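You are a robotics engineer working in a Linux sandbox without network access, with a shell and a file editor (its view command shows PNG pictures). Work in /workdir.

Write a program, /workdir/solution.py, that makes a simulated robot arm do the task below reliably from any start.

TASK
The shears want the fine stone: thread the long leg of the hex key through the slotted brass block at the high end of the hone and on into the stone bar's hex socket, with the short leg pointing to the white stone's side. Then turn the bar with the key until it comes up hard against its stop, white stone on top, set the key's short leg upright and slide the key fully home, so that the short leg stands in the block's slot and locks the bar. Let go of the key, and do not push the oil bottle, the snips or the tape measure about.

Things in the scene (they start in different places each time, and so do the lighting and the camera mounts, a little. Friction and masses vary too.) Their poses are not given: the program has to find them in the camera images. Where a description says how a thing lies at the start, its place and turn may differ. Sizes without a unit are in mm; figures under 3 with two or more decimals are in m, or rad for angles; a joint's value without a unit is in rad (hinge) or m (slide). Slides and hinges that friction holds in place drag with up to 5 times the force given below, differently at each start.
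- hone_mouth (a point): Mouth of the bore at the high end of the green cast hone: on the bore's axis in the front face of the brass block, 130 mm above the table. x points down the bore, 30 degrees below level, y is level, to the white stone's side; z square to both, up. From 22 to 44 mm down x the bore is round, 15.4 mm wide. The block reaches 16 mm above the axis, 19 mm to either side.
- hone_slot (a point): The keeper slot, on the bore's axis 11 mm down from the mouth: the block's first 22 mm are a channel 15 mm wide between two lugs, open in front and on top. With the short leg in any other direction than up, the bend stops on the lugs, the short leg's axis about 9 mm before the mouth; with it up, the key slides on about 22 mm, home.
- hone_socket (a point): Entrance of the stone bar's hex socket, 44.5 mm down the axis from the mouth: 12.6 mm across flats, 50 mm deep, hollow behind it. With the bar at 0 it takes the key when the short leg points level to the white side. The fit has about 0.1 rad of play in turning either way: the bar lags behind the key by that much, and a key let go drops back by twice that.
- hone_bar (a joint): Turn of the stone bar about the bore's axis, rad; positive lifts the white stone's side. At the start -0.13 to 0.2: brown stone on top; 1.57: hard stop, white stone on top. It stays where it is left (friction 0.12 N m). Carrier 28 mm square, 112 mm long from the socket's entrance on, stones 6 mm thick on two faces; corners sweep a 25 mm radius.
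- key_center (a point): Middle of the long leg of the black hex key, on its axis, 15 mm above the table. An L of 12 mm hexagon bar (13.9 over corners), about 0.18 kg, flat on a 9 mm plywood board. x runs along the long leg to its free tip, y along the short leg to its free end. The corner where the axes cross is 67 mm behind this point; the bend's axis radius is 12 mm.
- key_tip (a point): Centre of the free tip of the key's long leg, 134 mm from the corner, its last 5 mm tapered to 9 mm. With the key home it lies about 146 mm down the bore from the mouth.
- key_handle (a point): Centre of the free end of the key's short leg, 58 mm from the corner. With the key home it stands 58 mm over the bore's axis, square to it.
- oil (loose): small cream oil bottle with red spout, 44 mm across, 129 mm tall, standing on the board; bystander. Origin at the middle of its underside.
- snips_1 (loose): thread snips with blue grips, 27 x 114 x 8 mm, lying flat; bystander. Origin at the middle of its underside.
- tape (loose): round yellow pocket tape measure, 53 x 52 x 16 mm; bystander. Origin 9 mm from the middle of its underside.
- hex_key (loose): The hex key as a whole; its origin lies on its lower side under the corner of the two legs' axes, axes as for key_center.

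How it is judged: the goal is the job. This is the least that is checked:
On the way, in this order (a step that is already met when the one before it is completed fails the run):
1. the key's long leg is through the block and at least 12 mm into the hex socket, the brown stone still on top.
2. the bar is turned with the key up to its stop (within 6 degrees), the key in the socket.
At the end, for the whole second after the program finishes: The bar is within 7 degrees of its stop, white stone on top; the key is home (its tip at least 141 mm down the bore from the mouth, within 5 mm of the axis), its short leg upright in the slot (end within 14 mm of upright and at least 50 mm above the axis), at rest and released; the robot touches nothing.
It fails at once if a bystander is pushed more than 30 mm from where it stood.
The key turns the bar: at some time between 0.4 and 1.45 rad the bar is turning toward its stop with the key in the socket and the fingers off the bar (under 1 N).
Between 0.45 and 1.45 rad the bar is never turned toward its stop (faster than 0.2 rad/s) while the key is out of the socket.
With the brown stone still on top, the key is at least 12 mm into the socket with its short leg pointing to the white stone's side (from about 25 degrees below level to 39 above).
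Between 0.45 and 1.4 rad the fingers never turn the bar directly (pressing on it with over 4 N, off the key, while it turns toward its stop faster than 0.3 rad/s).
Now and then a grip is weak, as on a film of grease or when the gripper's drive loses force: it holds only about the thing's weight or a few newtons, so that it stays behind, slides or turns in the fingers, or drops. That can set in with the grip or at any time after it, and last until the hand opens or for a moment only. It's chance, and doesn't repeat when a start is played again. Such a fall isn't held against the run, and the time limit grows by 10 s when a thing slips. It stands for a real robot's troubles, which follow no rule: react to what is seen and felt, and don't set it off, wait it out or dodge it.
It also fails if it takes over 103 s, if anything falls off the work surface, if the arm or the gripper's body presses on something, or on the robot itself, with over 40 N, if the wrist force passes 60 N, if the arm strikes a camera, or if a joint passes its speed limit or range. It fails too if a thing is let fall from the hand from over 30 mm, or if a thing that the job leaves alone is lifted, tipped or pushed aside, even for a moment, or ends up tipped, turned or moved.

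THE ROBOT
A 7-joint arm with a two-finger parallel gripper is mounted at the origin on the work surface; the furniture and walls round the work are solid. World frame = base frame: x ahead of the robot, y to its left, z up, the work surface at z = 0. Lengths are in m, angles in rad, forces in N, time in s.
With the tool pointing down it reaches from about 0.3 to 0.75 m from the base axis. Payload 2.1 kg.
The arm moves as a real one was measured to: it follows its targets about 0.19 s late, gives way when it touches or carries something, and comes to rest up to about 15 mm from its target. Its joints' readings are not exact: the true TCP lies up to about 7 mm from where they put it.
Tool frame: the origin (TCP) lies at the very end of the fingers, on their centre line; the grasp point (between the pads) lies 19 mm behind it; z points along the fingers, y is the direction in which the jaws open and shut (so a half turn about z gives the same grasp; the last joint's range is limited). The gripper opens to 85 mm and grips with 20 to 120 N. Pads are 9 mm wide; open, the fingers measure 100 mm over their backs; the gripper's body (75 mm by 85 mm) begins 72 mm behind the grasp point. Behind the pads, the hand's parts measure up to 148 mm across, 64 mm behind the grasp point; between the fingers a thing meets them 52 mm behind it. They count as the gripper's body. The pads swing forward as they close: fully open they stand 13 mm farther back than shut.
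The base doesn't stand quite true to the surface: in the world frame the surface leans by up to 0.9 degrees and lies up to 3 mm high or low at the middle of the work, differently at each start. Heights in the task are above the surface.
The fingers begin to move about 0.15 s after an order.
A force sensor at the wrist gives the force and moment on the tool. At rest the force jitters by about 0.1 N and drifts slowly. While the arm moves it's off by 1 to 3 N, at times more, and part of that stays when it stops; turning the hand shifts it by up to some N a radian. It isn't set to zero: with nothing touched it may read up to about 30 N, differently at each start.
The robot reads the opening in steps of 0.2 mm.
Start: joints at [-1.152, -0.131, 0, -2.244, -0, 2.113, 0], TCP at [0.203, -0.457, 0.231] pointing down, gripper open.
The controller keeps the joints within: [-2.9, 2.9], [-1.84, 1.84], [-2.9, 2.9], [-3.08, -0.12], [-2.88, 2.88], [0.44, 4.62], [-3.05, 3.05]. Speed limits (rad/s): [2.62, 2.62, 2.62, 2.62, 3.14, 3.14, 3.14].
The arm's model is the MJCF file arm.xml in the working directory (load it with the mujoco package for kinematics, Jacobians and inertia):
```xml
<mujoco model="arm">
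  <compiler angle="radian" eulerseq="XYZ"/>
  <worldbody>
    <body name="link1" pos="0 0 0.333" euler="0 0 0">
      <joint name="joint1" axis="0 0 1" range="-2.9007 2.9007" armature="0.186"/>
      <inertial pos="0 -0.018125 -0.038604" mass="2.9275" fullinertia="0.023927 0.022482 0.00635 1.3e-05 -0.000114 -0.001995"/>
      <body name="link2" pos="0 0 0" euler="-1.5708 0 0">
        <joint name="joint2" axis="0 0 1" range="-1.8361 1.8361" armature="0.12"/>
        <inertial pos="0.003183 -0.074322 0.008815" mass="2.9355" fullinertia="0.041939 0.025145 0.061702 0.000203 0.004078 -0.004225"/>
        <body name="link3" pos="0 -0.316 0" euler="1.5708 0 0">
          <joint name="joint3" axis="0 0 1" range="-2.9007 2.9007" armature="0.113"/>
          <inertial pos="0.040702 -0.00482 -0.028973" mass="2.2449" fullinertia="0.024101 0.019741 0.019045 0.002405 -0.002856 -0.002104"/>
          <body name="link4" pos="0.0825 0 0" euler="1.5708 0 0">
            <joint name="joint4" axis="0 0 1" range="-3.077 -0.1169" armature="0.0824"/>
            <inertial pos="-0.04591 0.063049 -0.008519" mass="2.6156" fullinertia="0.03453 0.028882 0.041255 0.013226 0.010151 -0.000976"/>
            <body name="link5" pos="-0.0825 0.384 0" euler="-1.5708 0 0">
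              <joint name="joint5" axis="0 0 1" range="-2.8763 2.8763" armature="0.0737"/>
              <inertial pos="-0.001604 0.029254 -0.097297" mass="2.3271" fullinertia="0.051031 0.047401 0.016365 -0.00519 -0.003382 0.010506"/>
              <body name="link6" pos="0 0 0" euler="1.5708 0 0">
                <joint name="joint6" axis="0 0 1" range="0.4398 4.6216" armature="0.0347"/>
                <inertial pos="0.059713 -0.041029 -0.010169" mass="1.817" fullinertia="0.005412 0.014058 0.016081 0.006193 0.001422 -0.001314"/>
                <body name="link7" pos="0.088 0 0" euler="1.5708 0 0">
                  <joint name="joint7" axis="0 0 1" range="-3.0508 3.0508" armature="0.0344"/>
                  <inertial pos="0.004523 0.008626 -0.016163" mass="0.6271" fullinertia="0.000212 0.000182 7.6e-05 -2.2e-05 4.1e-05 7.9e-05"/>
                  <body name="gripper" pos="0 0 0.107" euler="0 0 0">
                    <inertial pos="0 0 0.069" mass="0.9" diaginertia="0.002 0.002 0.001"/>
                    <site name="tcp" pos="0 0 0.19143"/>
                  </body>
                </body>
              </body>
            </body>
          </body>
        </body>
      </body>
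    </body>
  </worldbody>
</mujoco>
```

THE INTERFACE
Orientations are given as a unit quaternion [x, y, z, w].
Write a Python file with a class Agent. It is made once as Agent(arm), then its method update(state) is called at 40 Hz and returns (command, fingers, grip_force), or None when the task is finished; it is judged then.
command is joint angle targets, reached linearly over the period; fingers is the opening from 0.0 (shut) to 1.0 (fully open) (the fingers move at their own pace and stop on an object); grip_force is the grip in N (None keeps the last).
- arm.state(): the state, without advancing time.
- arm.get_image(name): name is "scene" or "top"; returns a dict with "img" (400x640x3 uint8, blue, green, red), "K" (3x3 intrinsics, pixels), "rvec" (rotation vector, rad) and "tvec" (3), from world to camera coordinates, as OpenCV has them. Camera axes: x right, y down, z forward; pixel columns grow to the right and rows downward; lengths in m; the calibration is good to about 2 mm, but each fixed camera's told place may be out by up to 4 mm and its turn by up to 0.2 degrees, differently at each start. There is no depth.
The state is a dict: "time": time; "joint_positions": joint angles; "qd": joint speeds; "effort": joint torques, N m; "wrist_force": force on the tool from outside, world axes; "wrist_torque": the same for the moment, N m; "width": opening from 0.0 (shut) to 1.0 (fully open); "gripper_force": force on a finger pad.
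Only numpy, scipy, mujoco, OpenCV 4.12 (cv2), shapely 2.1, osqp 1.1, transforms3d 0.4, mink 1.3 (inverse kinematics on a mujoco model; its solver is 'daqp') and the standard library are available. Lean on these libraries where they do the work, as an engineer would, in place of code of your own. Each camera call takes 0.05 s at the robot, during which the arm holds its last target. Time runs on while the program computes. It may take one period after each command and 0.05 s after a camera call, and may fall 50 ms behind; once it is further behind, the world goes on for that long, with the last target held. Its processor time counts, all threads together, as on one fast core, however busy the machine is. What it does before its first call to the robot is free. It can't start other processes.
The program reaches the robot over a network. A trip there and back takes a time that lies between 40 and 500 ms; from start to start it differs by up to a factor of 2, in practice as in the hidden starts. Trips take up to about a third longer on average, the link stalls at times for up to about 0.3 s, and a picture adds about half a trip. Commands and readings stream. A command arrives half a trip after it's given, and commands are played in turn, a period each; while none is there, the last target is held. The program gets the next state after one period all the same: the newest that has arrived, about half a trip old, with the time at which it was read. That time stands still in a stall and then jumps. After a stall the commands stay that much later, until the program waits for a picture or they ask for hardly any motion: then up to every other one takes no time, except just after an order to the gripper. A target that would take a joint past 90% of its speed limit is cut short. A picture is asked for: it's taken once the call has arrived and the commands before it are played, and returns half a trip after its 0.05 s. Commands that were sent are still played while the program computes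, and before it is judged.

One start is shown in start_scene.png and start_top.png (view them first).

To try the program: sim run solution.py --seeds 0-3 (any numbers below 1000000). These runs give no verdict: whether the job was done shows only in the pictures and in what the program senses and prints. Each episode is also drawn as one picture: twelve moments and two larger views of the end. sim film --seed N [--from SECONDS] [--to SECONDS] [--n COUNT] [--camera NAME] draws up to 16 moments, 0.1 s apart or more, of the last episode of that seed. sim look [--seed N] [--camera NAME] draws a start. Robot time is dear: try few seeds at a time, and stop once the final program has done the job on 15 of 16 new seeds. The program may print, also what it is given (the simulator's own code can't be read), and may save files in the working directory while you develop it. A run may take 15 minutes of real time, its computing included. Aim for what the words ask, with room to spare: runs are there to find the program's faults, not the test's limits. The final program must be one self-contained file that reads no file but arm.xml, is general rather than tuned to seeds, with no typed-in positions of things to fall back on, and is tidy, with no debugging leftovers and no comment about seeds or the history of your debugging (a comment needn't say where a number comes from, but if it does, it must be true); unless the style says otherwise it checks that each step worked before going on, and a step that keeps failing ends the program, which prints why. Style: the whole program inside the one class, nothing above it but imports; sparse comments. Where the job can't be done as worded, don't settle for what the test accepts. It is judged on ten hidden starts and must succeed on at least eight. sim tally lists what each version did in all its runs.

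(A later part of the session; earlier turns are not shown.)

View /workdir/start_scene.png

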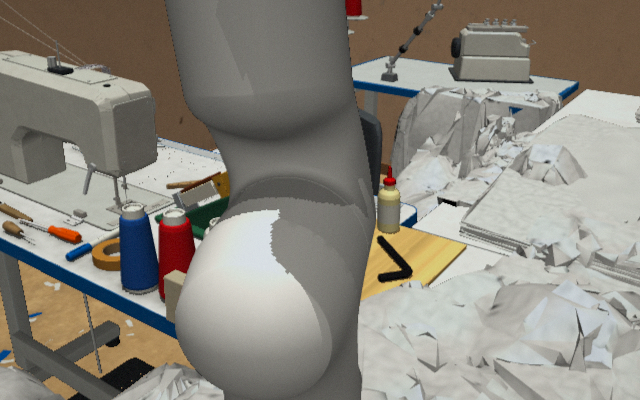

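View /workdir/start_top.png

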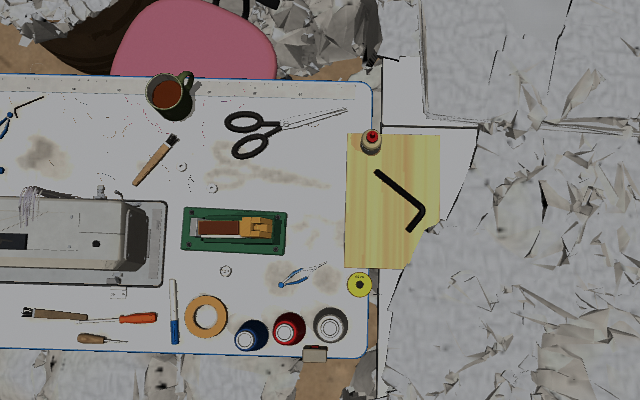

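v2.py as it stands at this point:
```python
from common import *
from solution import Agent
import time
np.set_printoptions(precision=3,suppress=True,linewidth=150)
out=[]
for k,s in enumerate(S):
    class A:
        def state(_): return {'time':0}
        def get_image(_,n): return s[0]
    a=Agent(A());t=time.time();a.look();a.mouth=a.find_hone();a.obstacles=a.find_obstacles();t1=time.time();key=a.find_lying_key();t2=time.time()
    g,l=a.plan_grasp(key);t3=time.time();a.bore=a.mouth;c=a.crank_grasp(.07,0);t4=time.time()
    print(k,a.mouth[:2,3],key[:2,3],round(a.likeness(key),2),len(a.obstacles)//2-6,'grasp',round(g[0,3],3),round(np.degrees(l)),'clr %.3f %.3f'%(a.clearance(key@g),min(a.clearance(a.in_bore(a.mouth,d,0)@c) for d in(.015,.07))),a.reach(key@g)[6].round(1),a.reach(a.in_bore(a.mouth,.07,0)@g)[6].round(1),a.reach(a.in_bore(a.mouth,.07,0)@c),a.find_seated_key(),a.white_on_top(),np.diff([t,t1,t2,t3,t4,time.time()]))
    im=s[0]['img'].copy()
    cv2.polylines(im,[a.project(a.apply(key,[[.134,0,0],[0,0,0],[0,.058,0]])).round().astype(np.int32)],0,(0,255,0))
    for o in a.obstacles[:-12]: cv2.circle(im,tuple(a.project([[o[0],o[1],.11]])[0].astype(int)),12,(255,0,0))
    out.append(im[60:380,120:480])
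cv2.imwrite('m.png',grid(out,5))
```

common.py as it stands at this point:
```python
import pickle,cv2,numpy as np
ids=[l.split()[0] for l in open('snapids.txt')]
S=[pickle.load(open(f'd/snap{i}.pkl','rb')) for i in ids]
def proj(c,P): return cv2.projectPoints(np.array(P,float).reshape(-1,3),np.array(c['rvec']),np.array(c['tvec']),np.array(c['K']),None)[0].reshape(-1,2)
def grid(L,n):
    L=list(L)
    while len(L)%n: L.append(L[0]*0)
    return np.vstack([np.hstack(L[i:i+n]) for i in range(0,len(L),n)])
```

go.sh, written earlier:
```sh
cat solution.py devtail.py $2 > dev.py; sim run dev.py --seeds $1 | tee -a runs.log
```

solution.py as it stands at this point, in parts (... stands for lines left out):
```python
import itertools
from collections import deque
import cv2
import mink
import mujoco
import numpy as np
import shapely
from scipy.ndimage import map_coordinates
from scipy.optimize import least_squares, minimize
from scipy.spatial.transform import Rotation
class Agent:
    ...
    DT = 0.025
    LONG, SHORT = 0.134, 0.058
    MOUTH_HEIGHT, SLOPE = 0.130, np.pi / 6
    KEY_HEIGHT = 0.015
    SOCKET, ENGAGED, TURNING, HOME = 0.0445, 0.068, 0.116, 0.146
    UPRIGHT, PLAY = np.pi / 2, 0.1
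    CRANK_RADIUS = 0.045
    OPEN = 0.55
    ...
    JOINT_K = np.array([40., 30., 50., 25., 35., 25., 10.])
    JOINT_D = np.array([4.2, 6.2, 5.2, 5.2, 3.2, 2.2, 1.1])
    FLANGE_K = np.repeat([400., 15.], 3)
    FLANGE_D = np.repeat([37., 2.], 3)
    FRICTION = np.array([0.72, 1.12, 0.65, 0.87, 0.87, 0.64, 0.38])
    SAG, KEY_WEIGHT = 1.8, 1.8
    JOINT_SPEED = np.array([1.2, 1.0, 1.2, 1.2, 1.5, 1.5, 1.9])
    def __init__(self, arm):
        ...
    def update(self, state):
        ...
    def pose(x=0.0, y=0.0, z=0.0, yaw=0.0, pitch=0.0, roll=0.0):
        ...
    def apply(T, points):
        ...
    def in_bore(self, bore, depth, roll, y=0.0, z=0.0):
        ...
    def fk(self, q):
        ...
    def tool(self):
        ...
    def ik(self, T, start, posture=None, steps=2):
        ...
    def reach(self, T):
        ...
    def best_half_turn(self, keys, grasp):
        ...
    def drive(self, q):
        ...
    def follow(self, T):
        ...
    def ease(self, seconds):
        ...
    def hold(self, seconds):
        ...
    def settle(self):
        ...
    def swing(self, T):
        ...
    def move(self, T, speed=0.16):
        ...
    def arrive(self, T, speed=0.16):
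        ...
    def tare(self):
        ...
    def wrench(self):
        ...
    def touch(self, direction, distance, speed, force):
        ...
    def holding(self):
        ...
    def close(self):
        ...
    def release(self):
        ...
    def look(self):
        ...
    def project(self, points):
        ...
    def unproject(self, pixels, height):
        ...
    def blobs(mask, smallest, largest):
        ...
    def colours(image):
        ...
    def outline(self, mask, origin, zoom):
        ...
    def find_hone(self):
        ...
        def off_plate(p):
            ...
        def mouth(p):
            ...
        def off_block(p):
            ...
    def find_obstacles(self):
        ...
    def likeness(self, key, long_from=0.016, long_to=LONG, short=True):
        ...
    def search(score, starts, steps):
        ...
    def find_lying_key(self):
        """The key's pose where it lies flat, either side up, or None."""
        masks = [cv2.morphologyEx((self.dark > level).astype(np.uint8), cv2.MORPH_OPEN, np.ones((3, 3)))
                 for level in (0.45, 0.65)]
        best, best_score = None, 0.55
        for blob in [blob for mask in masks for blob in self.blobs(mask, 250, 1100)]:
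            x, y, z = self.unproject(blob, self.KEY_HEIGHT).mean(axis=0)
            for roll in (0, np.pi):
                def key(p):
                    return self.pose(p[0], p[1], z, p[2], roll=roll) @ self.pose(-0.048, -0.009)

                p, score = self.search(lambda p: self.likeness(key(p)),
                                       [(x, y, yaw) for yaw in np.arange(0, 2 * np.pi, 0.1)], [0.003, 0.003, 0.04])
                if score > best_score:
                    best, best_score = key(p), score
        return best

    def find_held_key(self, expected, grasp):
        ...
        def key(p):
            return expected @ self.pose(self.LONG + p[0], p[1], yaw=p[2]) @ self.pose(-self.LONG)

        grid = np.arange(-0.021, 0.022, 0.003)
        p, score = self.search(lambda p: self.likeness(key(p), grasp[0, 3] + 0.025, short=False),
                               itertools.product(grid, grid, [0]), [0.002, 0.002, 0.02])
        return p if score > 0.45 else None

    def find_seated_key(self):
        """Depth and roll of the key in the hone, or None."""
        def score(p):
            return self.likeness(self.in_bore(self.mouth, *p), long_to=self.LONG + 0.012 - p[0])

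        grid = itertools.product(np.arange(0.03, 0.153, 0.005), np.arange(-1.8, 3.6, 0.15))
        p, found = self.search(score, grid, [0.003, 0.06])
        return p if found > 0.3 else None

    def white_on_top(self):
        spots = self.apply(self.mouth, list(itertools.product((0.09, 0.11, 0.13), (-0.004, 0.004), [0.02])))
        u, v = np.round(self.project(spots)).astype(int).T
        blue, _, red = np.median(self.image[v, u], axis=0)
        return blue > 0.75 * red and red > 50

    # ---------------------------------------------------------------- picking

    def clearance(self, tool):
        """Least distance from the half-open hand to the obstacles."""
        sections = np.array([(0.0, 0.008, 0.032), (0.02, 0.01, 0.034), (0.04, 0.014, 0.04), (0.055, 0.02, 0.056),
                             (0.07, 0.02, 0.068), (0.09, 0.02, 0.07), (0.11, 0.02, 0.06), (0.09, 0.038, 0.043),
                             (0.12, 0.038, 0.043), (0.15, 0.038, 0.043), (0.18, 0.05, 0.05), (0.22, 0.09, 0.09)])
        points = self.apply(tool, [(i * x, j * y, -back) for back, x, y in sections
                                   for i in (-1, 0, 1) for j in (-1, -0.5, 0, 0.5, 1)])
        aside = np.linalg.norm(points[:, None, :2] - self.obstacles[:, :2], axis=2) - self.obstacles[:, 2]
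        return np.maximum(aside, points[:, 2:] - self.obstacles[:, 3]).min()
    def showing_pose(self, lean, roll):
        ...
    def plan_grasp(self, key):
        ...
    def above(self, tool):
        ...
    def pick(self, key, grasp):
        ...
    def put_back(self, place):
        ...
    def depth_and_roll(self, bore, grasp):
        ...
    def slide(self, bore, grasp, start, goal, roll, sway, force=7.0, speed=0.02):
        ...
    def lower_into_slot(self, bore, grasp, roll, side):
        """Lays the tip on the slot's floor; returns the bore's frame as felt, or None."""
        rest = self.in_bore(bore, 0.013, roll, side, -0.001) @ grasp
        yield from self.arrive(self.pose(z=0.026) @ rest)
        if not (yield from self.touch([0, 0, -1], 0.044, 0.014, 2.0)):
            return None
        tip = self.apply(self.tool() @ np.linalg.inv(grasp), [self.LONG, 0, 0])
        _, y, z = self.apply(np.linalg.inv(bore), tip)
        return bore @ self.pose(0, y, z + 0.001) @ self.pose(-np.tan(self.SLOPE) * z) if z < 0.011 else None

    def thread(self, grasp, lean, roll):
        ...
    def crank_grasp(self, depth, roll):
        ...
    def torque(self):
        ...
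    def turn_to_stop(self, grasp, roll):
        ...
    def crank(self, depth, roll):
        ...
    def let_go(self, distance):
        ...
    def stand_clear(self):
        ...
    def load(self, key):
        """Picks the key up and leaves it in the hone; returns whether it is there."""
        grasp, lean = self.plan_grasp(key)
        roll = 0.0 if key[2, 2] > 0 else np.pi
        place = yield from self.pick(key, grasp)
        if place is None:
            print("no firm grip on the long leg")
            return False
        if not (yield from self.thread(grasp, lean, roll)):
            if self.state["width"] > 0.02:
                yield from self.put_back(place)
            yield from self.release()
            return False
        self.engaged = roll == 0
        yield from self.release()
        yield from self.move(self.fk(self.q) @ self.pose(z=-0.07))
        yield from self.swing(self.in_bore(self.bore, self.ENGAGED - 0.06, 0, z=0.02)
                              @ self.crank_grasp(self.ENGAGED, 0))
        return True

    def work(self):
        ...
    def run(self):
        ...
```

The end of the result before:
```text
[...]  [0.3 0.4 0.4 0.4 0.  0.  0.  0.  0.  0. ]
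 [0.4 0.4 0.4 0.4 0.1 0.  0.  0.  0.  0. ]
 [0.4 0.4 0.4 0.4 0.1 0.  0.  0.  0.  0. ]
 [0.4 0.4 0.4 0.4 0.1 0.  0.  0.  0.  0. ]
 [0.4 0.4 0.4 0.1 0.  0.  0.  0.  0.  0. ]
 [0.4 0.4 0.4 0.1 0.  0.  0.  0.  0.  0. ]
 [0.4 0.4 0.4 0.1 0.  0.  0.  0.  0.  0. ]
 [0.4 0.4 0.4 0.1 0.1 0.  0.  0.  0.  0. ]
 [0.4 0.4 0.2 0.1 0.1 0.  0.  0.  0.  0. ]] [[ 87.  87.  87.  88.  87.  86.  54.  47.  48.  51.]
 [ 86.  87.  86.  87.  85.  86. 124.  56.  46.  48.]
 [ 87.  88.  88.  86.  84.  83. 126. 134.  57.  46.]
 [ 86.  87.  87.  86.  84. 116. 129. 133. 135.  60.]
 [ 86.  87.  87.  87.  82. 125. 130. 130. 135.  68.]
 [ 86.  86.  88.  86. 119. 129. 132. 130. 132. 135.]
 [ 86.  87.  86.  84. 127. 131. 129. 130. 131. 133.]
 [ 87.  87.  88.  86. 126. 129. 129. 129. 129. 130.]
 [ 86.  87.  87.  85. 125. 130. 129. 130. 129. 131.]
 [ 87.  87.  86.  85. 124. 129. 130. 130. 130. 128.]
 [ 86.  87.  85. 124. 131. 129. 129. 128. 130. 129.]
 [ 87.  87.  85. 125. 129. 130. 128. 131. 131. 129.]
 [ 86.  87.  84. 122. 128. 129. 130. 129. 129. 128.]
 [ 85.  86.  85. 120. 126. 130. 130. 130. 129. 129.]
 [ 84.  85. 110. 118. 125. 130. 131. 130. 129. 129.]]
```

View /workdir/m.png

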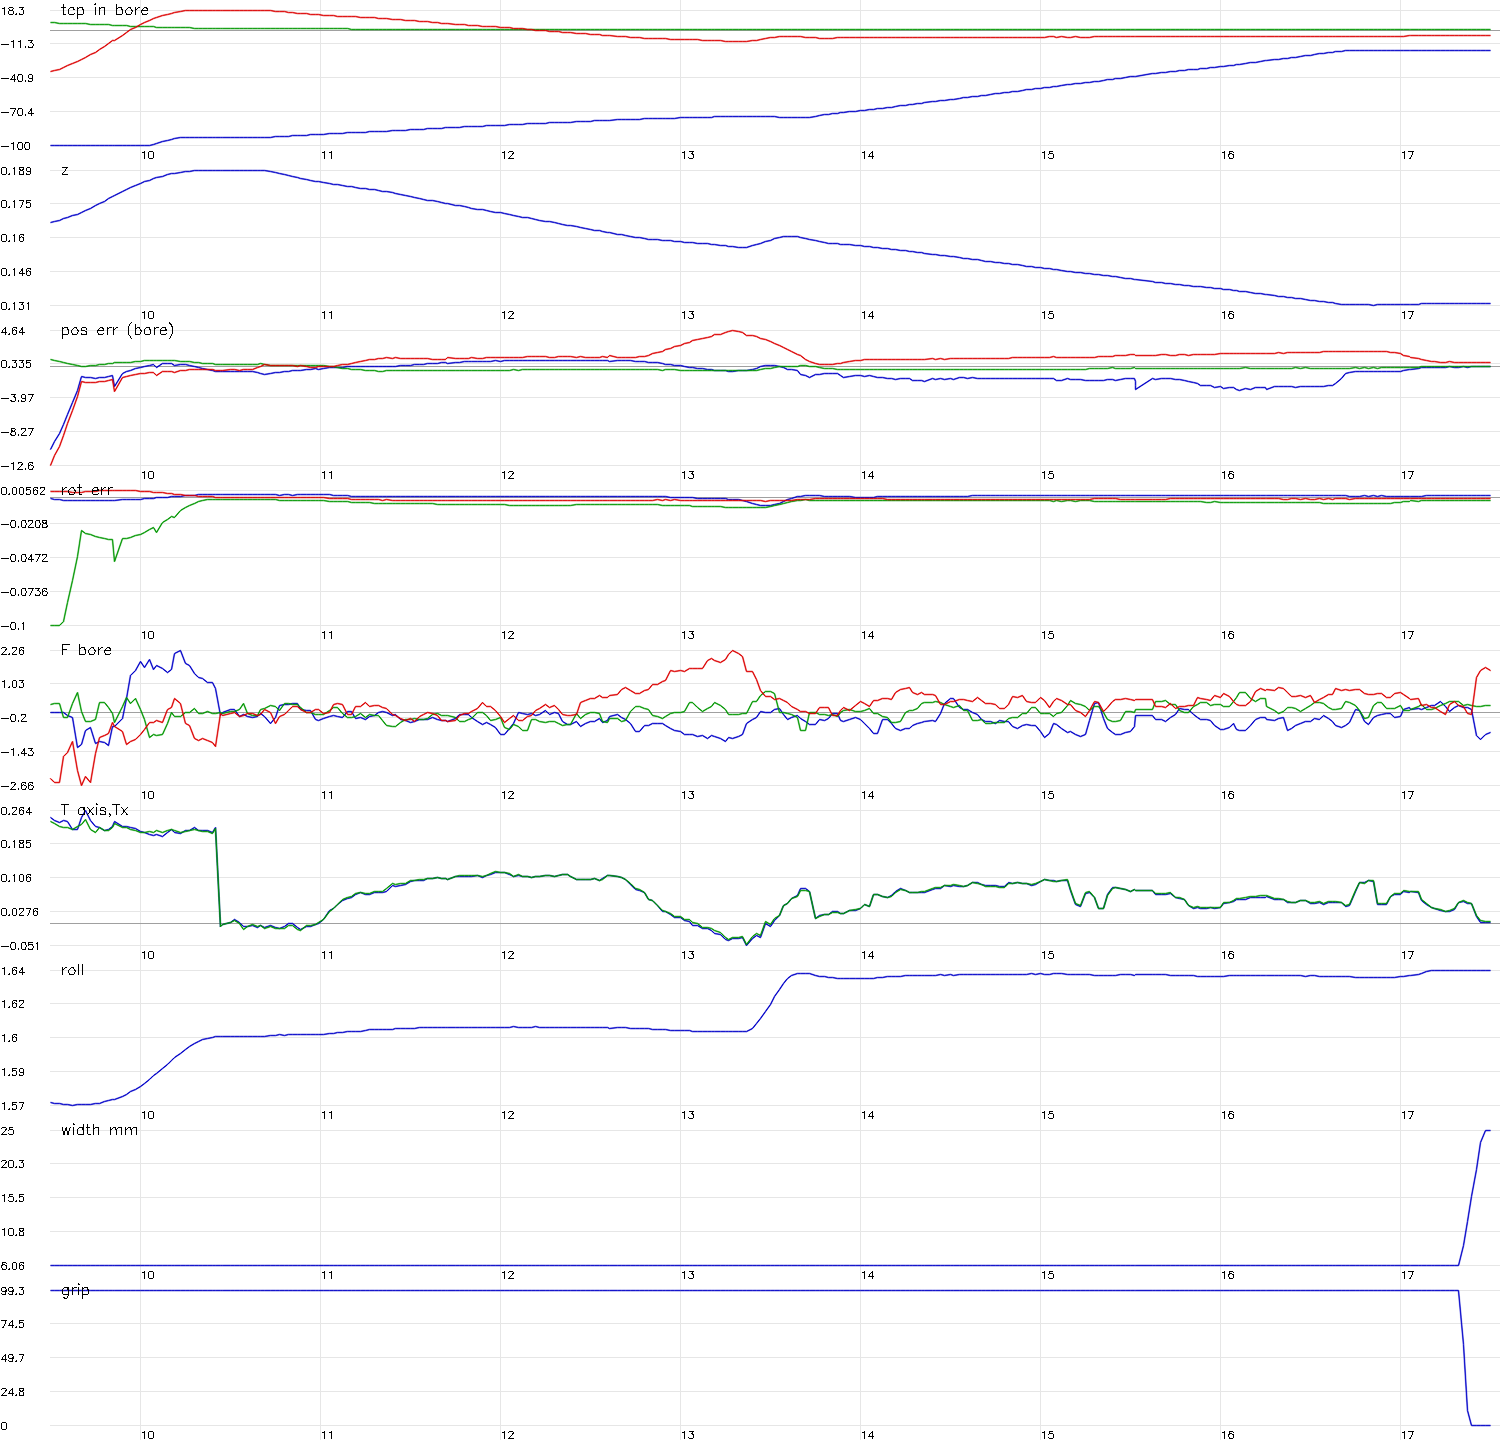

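```bash
cd /workdir; python - <<'E'
import re
s=open('solution.py').read()
a=s.index('    def find_seated_key');b=s.index('    def white_on_top')
s=s[:a]+'''    def find_seated_key(self):
        """Depth and roll of the key in the hone, from the outline that covers most dark, or None."""
        zoom, half = 2, 72
        centre = self.project(self.mouth[None, :3, 3])[0]
        crop = cv2.getRectSubPix(self.dark.astype(np.float32), (2 * half, 2 * half), tuple(centre))
        evidence = cv2.resize(crop, None, fx=zoom, fy=zoom) - 0.45
        mm = 0.001 * zoom * self.K[0, 0] / self.apply(self.camera, self.mouth[:3, 3])[2]

        def score(p):
            shown = max(self.LONG + 0.012 - p[0], 0.008)
            spine = [[shown, 0, 0], [0.008, 0, 0], [0, 0.008, 0], [0, self.SHORT - 0.004, 0]]
            pixels = (self.project(self.apply(self.in_bore(self.mouth, *p), spine)) - centre + half) * zoom - 0.5
            mask = np.zeros(evidence.shape, np.uint8)
            cv2.polylines(mask, [np.int32(pixels * 16)], False, 255, round(12 * mm), cv2.LINE_AA, 4)
            return float(np.vdot(evidence, mask)) / 255 / mm ** 2

        grid = itertools.product(np.arange(0.03, 0.153, 0.006), np.arange(-1.8, 4.4, 0.15))
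        p, found = self.search(score, grid, [0.004, 0.08])
        return p if found > 60 else None

'''+s[b:]
s=s.replace('''            x, y, z = self.unproject(blob, self.KEY_HEIGHT).mean(axis=0)
''','''            x, y, z = self.unproject(blob, self.KEY_HEIGHT).mean(axis=0)
            if np.linalg.norm([x, y] - self.mouth[:2, 3]) > 0.5:
                continue
''').replace('None, 0.55','None, 0.42')
s=s.replace('''        yield from self.move(self.fk(self.q) @ self.pose(z=-0.07))
        yield from self.swing(self.in_bore(self.bore, self.ENGAGED - 0.06, 0, z=0.02)
''','''        yield from self.move(self.pose(*self.bore[:3, :3] @ [-0.03, 0, 0.085]) @ self.fk(self.q))
        yield from self.swing(self.in_bore(self.bore, self.ENGAGED - 0.06, 0, -0.02, 0.05)
''')
s=s.replace('z + 0.001) @','z + 0.002) @')
open('solution.py','w').write(s)
E
python v2.py | cut -c1-75,135-; python - <<'E'
from common import *
from solution import Agent
L,V,E=pickle.load(open(f'd/run{ids[1]}.pkl','rb'))
class A:
    def state(_): return {'time':0}
    def get_image(_,n): return v
a=Agent(A());f=a.search
def g(*x): r=f(*x);print(r);return r
a.search=g
for i,(v,_) in enumerate(V[:4]):
    a.look()
    if i==0:a.mouth=a.find_hone()
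    a.find_seated_key()
E
sh go.sh 1; python an.py 1 16 60
```

View /workdir/m.png

View /workdir/m2.png

```text
0 [0.488 0.439] [0.55  0.175] 0.9 2 grasp 0.045 35 clr 0.022 0.021 -2.2 -0.alse [0.041 0.202 0.022 0.007 0.062]
1 [0.481 0.462] [0.582 0.16 ] 0.85 2 grasp 0.044 20 clr 0.034 0.021 -1.6 -1False [0.038 0.223 0.021 0.007 0.059]
2 [0.523 0.457] [0.586 0.237] 0.86 2 grasp 0.043 10 clr 0.022 0.021 -0.4 2.alse [0.037 0.377 0.021 0.007 0.06 ]
3 [0.409 0.38 ] [0.529 0.138] 0.89 2 grasp 0.044 20 clr 0.038 0.021 -0.8 -0False [0.033 0.253 0.021 0.007 0.062]
4 [0.499 0.39 ] [0.499 0.238] 0.89 2 grasp 0.044 20 clr 0.031 0.021 -0.4 2.alse [0.035 0.355 0.021 0.007 0.061]
5 [0.551 0.397] [0.602 0.147] 0.89 3 grasp 0.032 25 clr 0.022 0.021 -1.8 -0False [0.035 0.348 0.022 0.007 0.061]
6 [0.537 0.415] [0.569 0.288] 0.8 2 grasp 0.043 15 clr 0.029 0.021 -0.1 2.4lse [0.034 0.298 0.021 0.007 0.061]
7 [0.47 0.43] [0.511 0.291] 0.92 2 grasp 0.044 20 clr 0.031 0.021 -0.3 2.5 se [0.038 0.277 0.021 0.007 0.061]
8 [0.523 0.431] [0.477 0.165] 0.91 3 grasp 0.044 20 clr 0.105 0.021 0.0 -1.alse [0.037 0.303 0.022 0.007 0.06 ]
9 [0.557 0.412] [0.612 0.217] 0.87 2 grasp 0.055 10 clr 0.010 0.021 -2.4 -0False [0.036 0.311 0.021 0.007 0.062]
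10 [0.515 0.376] [0.438 0.201] 0.84 2 grasp 0.044 20 clr 0.068 0.021 0.7 -0False [0.034 0.205 0.021 0.007 0.061]
11 [0.456 0.461] [0.588 0.159] 0.76 2 grasp 0.044 20 clr 0.022 0.021 -2.2 - False [0.036 0.314 0.022 0.007 0.062]
12 [0.523 0.389] [0.548 0.146] 0.9 2 grasp 0.044 20 clr 0.052 0.021 -1.8 -0False [0.034 0.32  0.022 0.007 0.063]
13 [0.516 0.448] [0.53  0.285] 0.85 2 grasp 0.044 20 clr 0.031 0.021 -0.4 2False [0.036 0.259 0.022 0.007 0.061]
14 [0.531 0.404] [0.549 0.258] 0.88 2 grasp 0.026 25 clr 0.015 0.021 -1.0 2False [0.036 0.206 0.021 0.007 0.062]
15 [0.518 0.396] [0.509 0.167] 0.86 2 grasp 0.044 20 clr 0.066 0.021 -1.5 - False [0.035 0.27  0.021 0.007 0.06 ]
16 [0.508 0.444] [0.612 0.205] 0.87 2 grasp 0.055 10 clr 0.013 0.021 0.6 2.alse [0.036 0.37  0.021 0.007 0.062]
17 [0.518 0.387] [0.459 0.268] 0.84 2 grasp 0.044 20 clr 0.024 0.021 2.2 -0False [0.033 0.364 0.021 0.007 0.061]
18 [0.488 0.464] [0.46  0.135] 0.88 2 grasp 0.044 20 clr 0.174 0.021 -0.3 - False [0.034 0.258 0.021 0.007 0.063]
19 [0.466 0.428] [0.523 0.128] 0.9 2 grasp 0.044 20 clr 0.114 0.021 -0.4 -0False [0.035 0.23  0.022 0.007 0.061]
20 [0.46  0.469] [0.523 0.214] 0.52 2 grasp 0.044 20 clr 0.044 0.021 -0.2 2False [0.034 0.27  0.02  0.007 0.062]
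21 [0.489 0.475] [0.535 0.184] 0.81 2 grasp 0.044 20 clr 0.046 0.021 -1.3 - False [0.034 0.265 0.022 0.007 0.063]
22 [0.555 0.424] [0.515 0.178] 0.92 2 grasp 0.044 20 clr 0.023 0.021 -2.0 - False [0.035 0.273 0.022 0.007 0.063]
23 [0.469 0.437] [0.509 0.265] 0.76 2 grasp 0.044 20 clr 0.030 0.021 2.4 -0False [0.039 0.196 0.022 0.007 0.061]
(array([0.14161133, 0.70900391]), np.float64(-92.24357729106013))
(array([ 0.06317651, -1.52006836]), np.float64(-91.80361654852733))
(array([ 0.07334961, -0.06470703]), np.float64(639.1076887304091))
(array([ 0.07317041, -0.06468262]), np.float64(634.9100183103955))
seed 1: ran (53.28 s, 0.57 s of it while the program computed)
  peaks (forces smoothed over 0.04 s; joint_speed as a share of its limit): {'wrist_N': 14.76, 'joint_speed': 0.47}
  printed:
    0.1 find_hone [0.481  0.4621 0.13  ]
    0.1 search (array([0.5784, 0.2082, 1.4622]), np.float64(0.85))
    0.1 search (array([0.5783, 0.2083, 1.4623]), np.float64(0.85))
    0.1 plan_grasp (array([ 0.044, -0.   , -0.005]), np.float64(0.35))
    9.1 search (array([0.0017, 0.007 , 0.0149]), np.float64(0.91))
    20.5 search (array([0.0729, 0.0019]), np.float64(557.75))
    the key would not slide in
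    25.6 search (array([ 0.0821, -0.0224]), np.float64(561.94))
    41.9 search (array([0.1409, 1.5564]), np.float64(215.32))
    51.6 search (array([0.1415, 1.6296]), np.float64(221.92))
    51.6 white_on_top True
    done: white stone on top, key home
    log 3377548 shift [ 0.0072  0.0003 -0.0003] lag 0.25
seed 1 drawn, picture: /workdir/pics/film_30_1.png
1 run
16.0 thread/slide | 16.5 thread/settle | 16.7 thread/settle | 16.8 thread/move | 17.1 release | 17.6 move | 18.5 swing | 20.2 hold | 20.3 c/swing | 21.4 c/arrive/move | 22.4 c/arrive/settle | 22.6 c/close | 23.4 c/slide | 23.6 let_go/settle | 23.8 let_go/move | 24.2 let_go/release | 24.6 let_go/move | 25.3 hold | 25.4 c/swing | 26.5 c/arrive/move | 27.5 c/arrive/settle | 27.8 c/close | 28.3 c/close | 28.3 c/close | 28.6 c/slide | 29.5 c/move | 29.9 c/turn_to_stop | 34.2 c/move | 34.7 c/slide | 38.8 c/touch | 39.6 let_go/settle | 39.9 let_go/move | 40.3 let_go/release | 40.8 let_go/move | 41.5 hold | 41.7 c/swing | 42.8 c/arrive/move | 43.8 c/arrive/settle | 44.0 c/close | 44.8 c/move | 45.3 c/turn_to_stop | 46.4 c/move | 46.9 c/slide | 48.2 c/touch | 49.5 let_go/settle | 49.7 let_go/move | 50.2 let_go/release | 50.6 let_go/move | 51.3 hold | 51.4  |
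```

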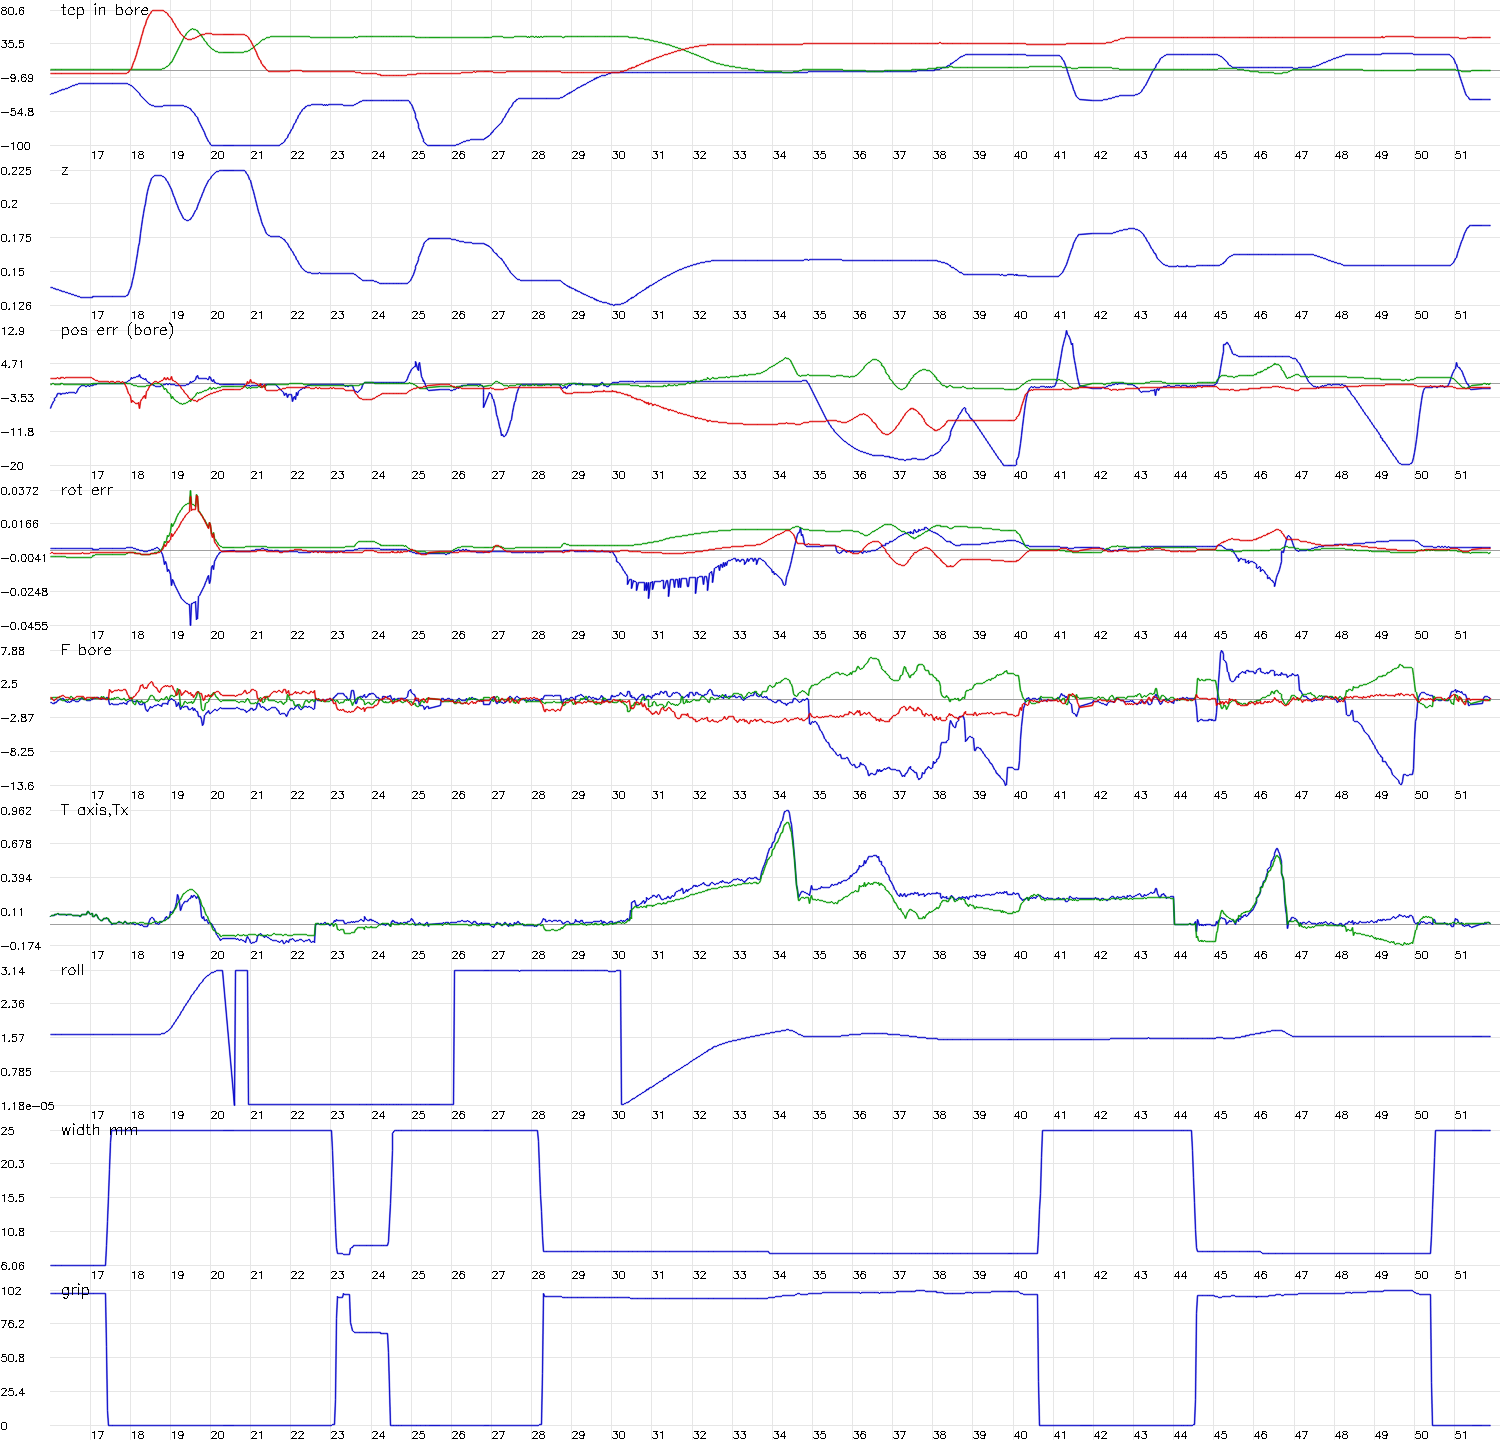

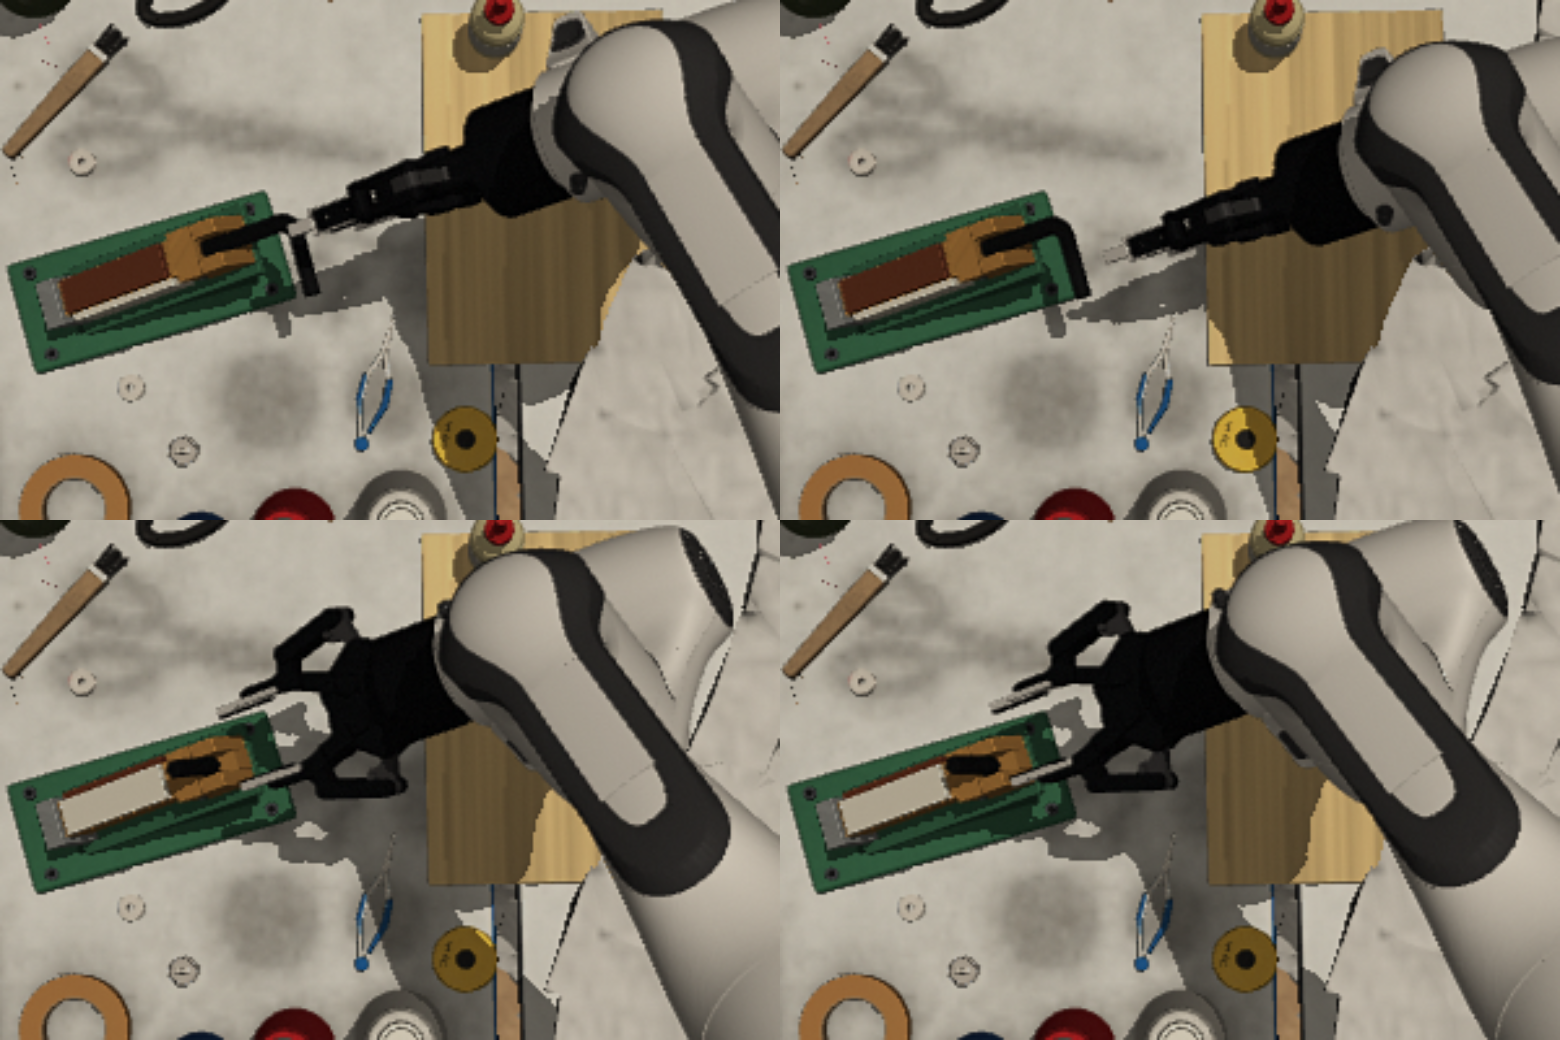

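```bash
cd /workdir; cat > v3.py <<'E'
from common import *
from solution import *
np.set_printoptions(precision=4,suppress=True,linewidth=150)
R=[]
for k,s in enumerate(S):
    class A:
        def state(_): return {'time':0}
        def get_image(_,n): return s[0]
    a=Agent(A());a.look();o=a.outline;B=[];a.outline=lambda *x:(B.append(o(*x)),B[-1])[1];m=a.find_hone();b=B[0]
    def f(p):
        c=list(itertools.product((0,.044),(-p[2],p[2]),(p[3],.016)))+list(itertools.product((p[4],),(-.014,.014),(.014,)))
        h=shapely.MultiPoint(a.project(a.apply(a.pose(p[0],p[1])@m,c))).convex_hull
        return shapely.distance(h.exterior,shapely.points(b))*np.where(shapely.contains_xy(h,*b.T),-1,1)
    r=least_squares(f,[0,-.004,.0185,-.024,.05],loss='soft_l1',f_scale=.3,x_scale=.001);R.append(np.r_[r.x[:2]@m[:2,:2],r.x[2:],np.median(abs(r.fun))])
print(np.median(R,0),np.std(R,0))
c=S[2][0]['img'];cv2.imwrite('m.png',cv2.resize(c[165:225,215:295],None,fx=14,fy=14,interpolation=cv2.INTER_CUBIC))
E
python v3.py
```

View /workdir/pics/film_30_1.png

```text
[-0.0035  0.0003  0.0185 -0.0251  0.0516  0.1332] [0.0009 0.0002 0.0004 0.0018 0.0016 0.0316]
```

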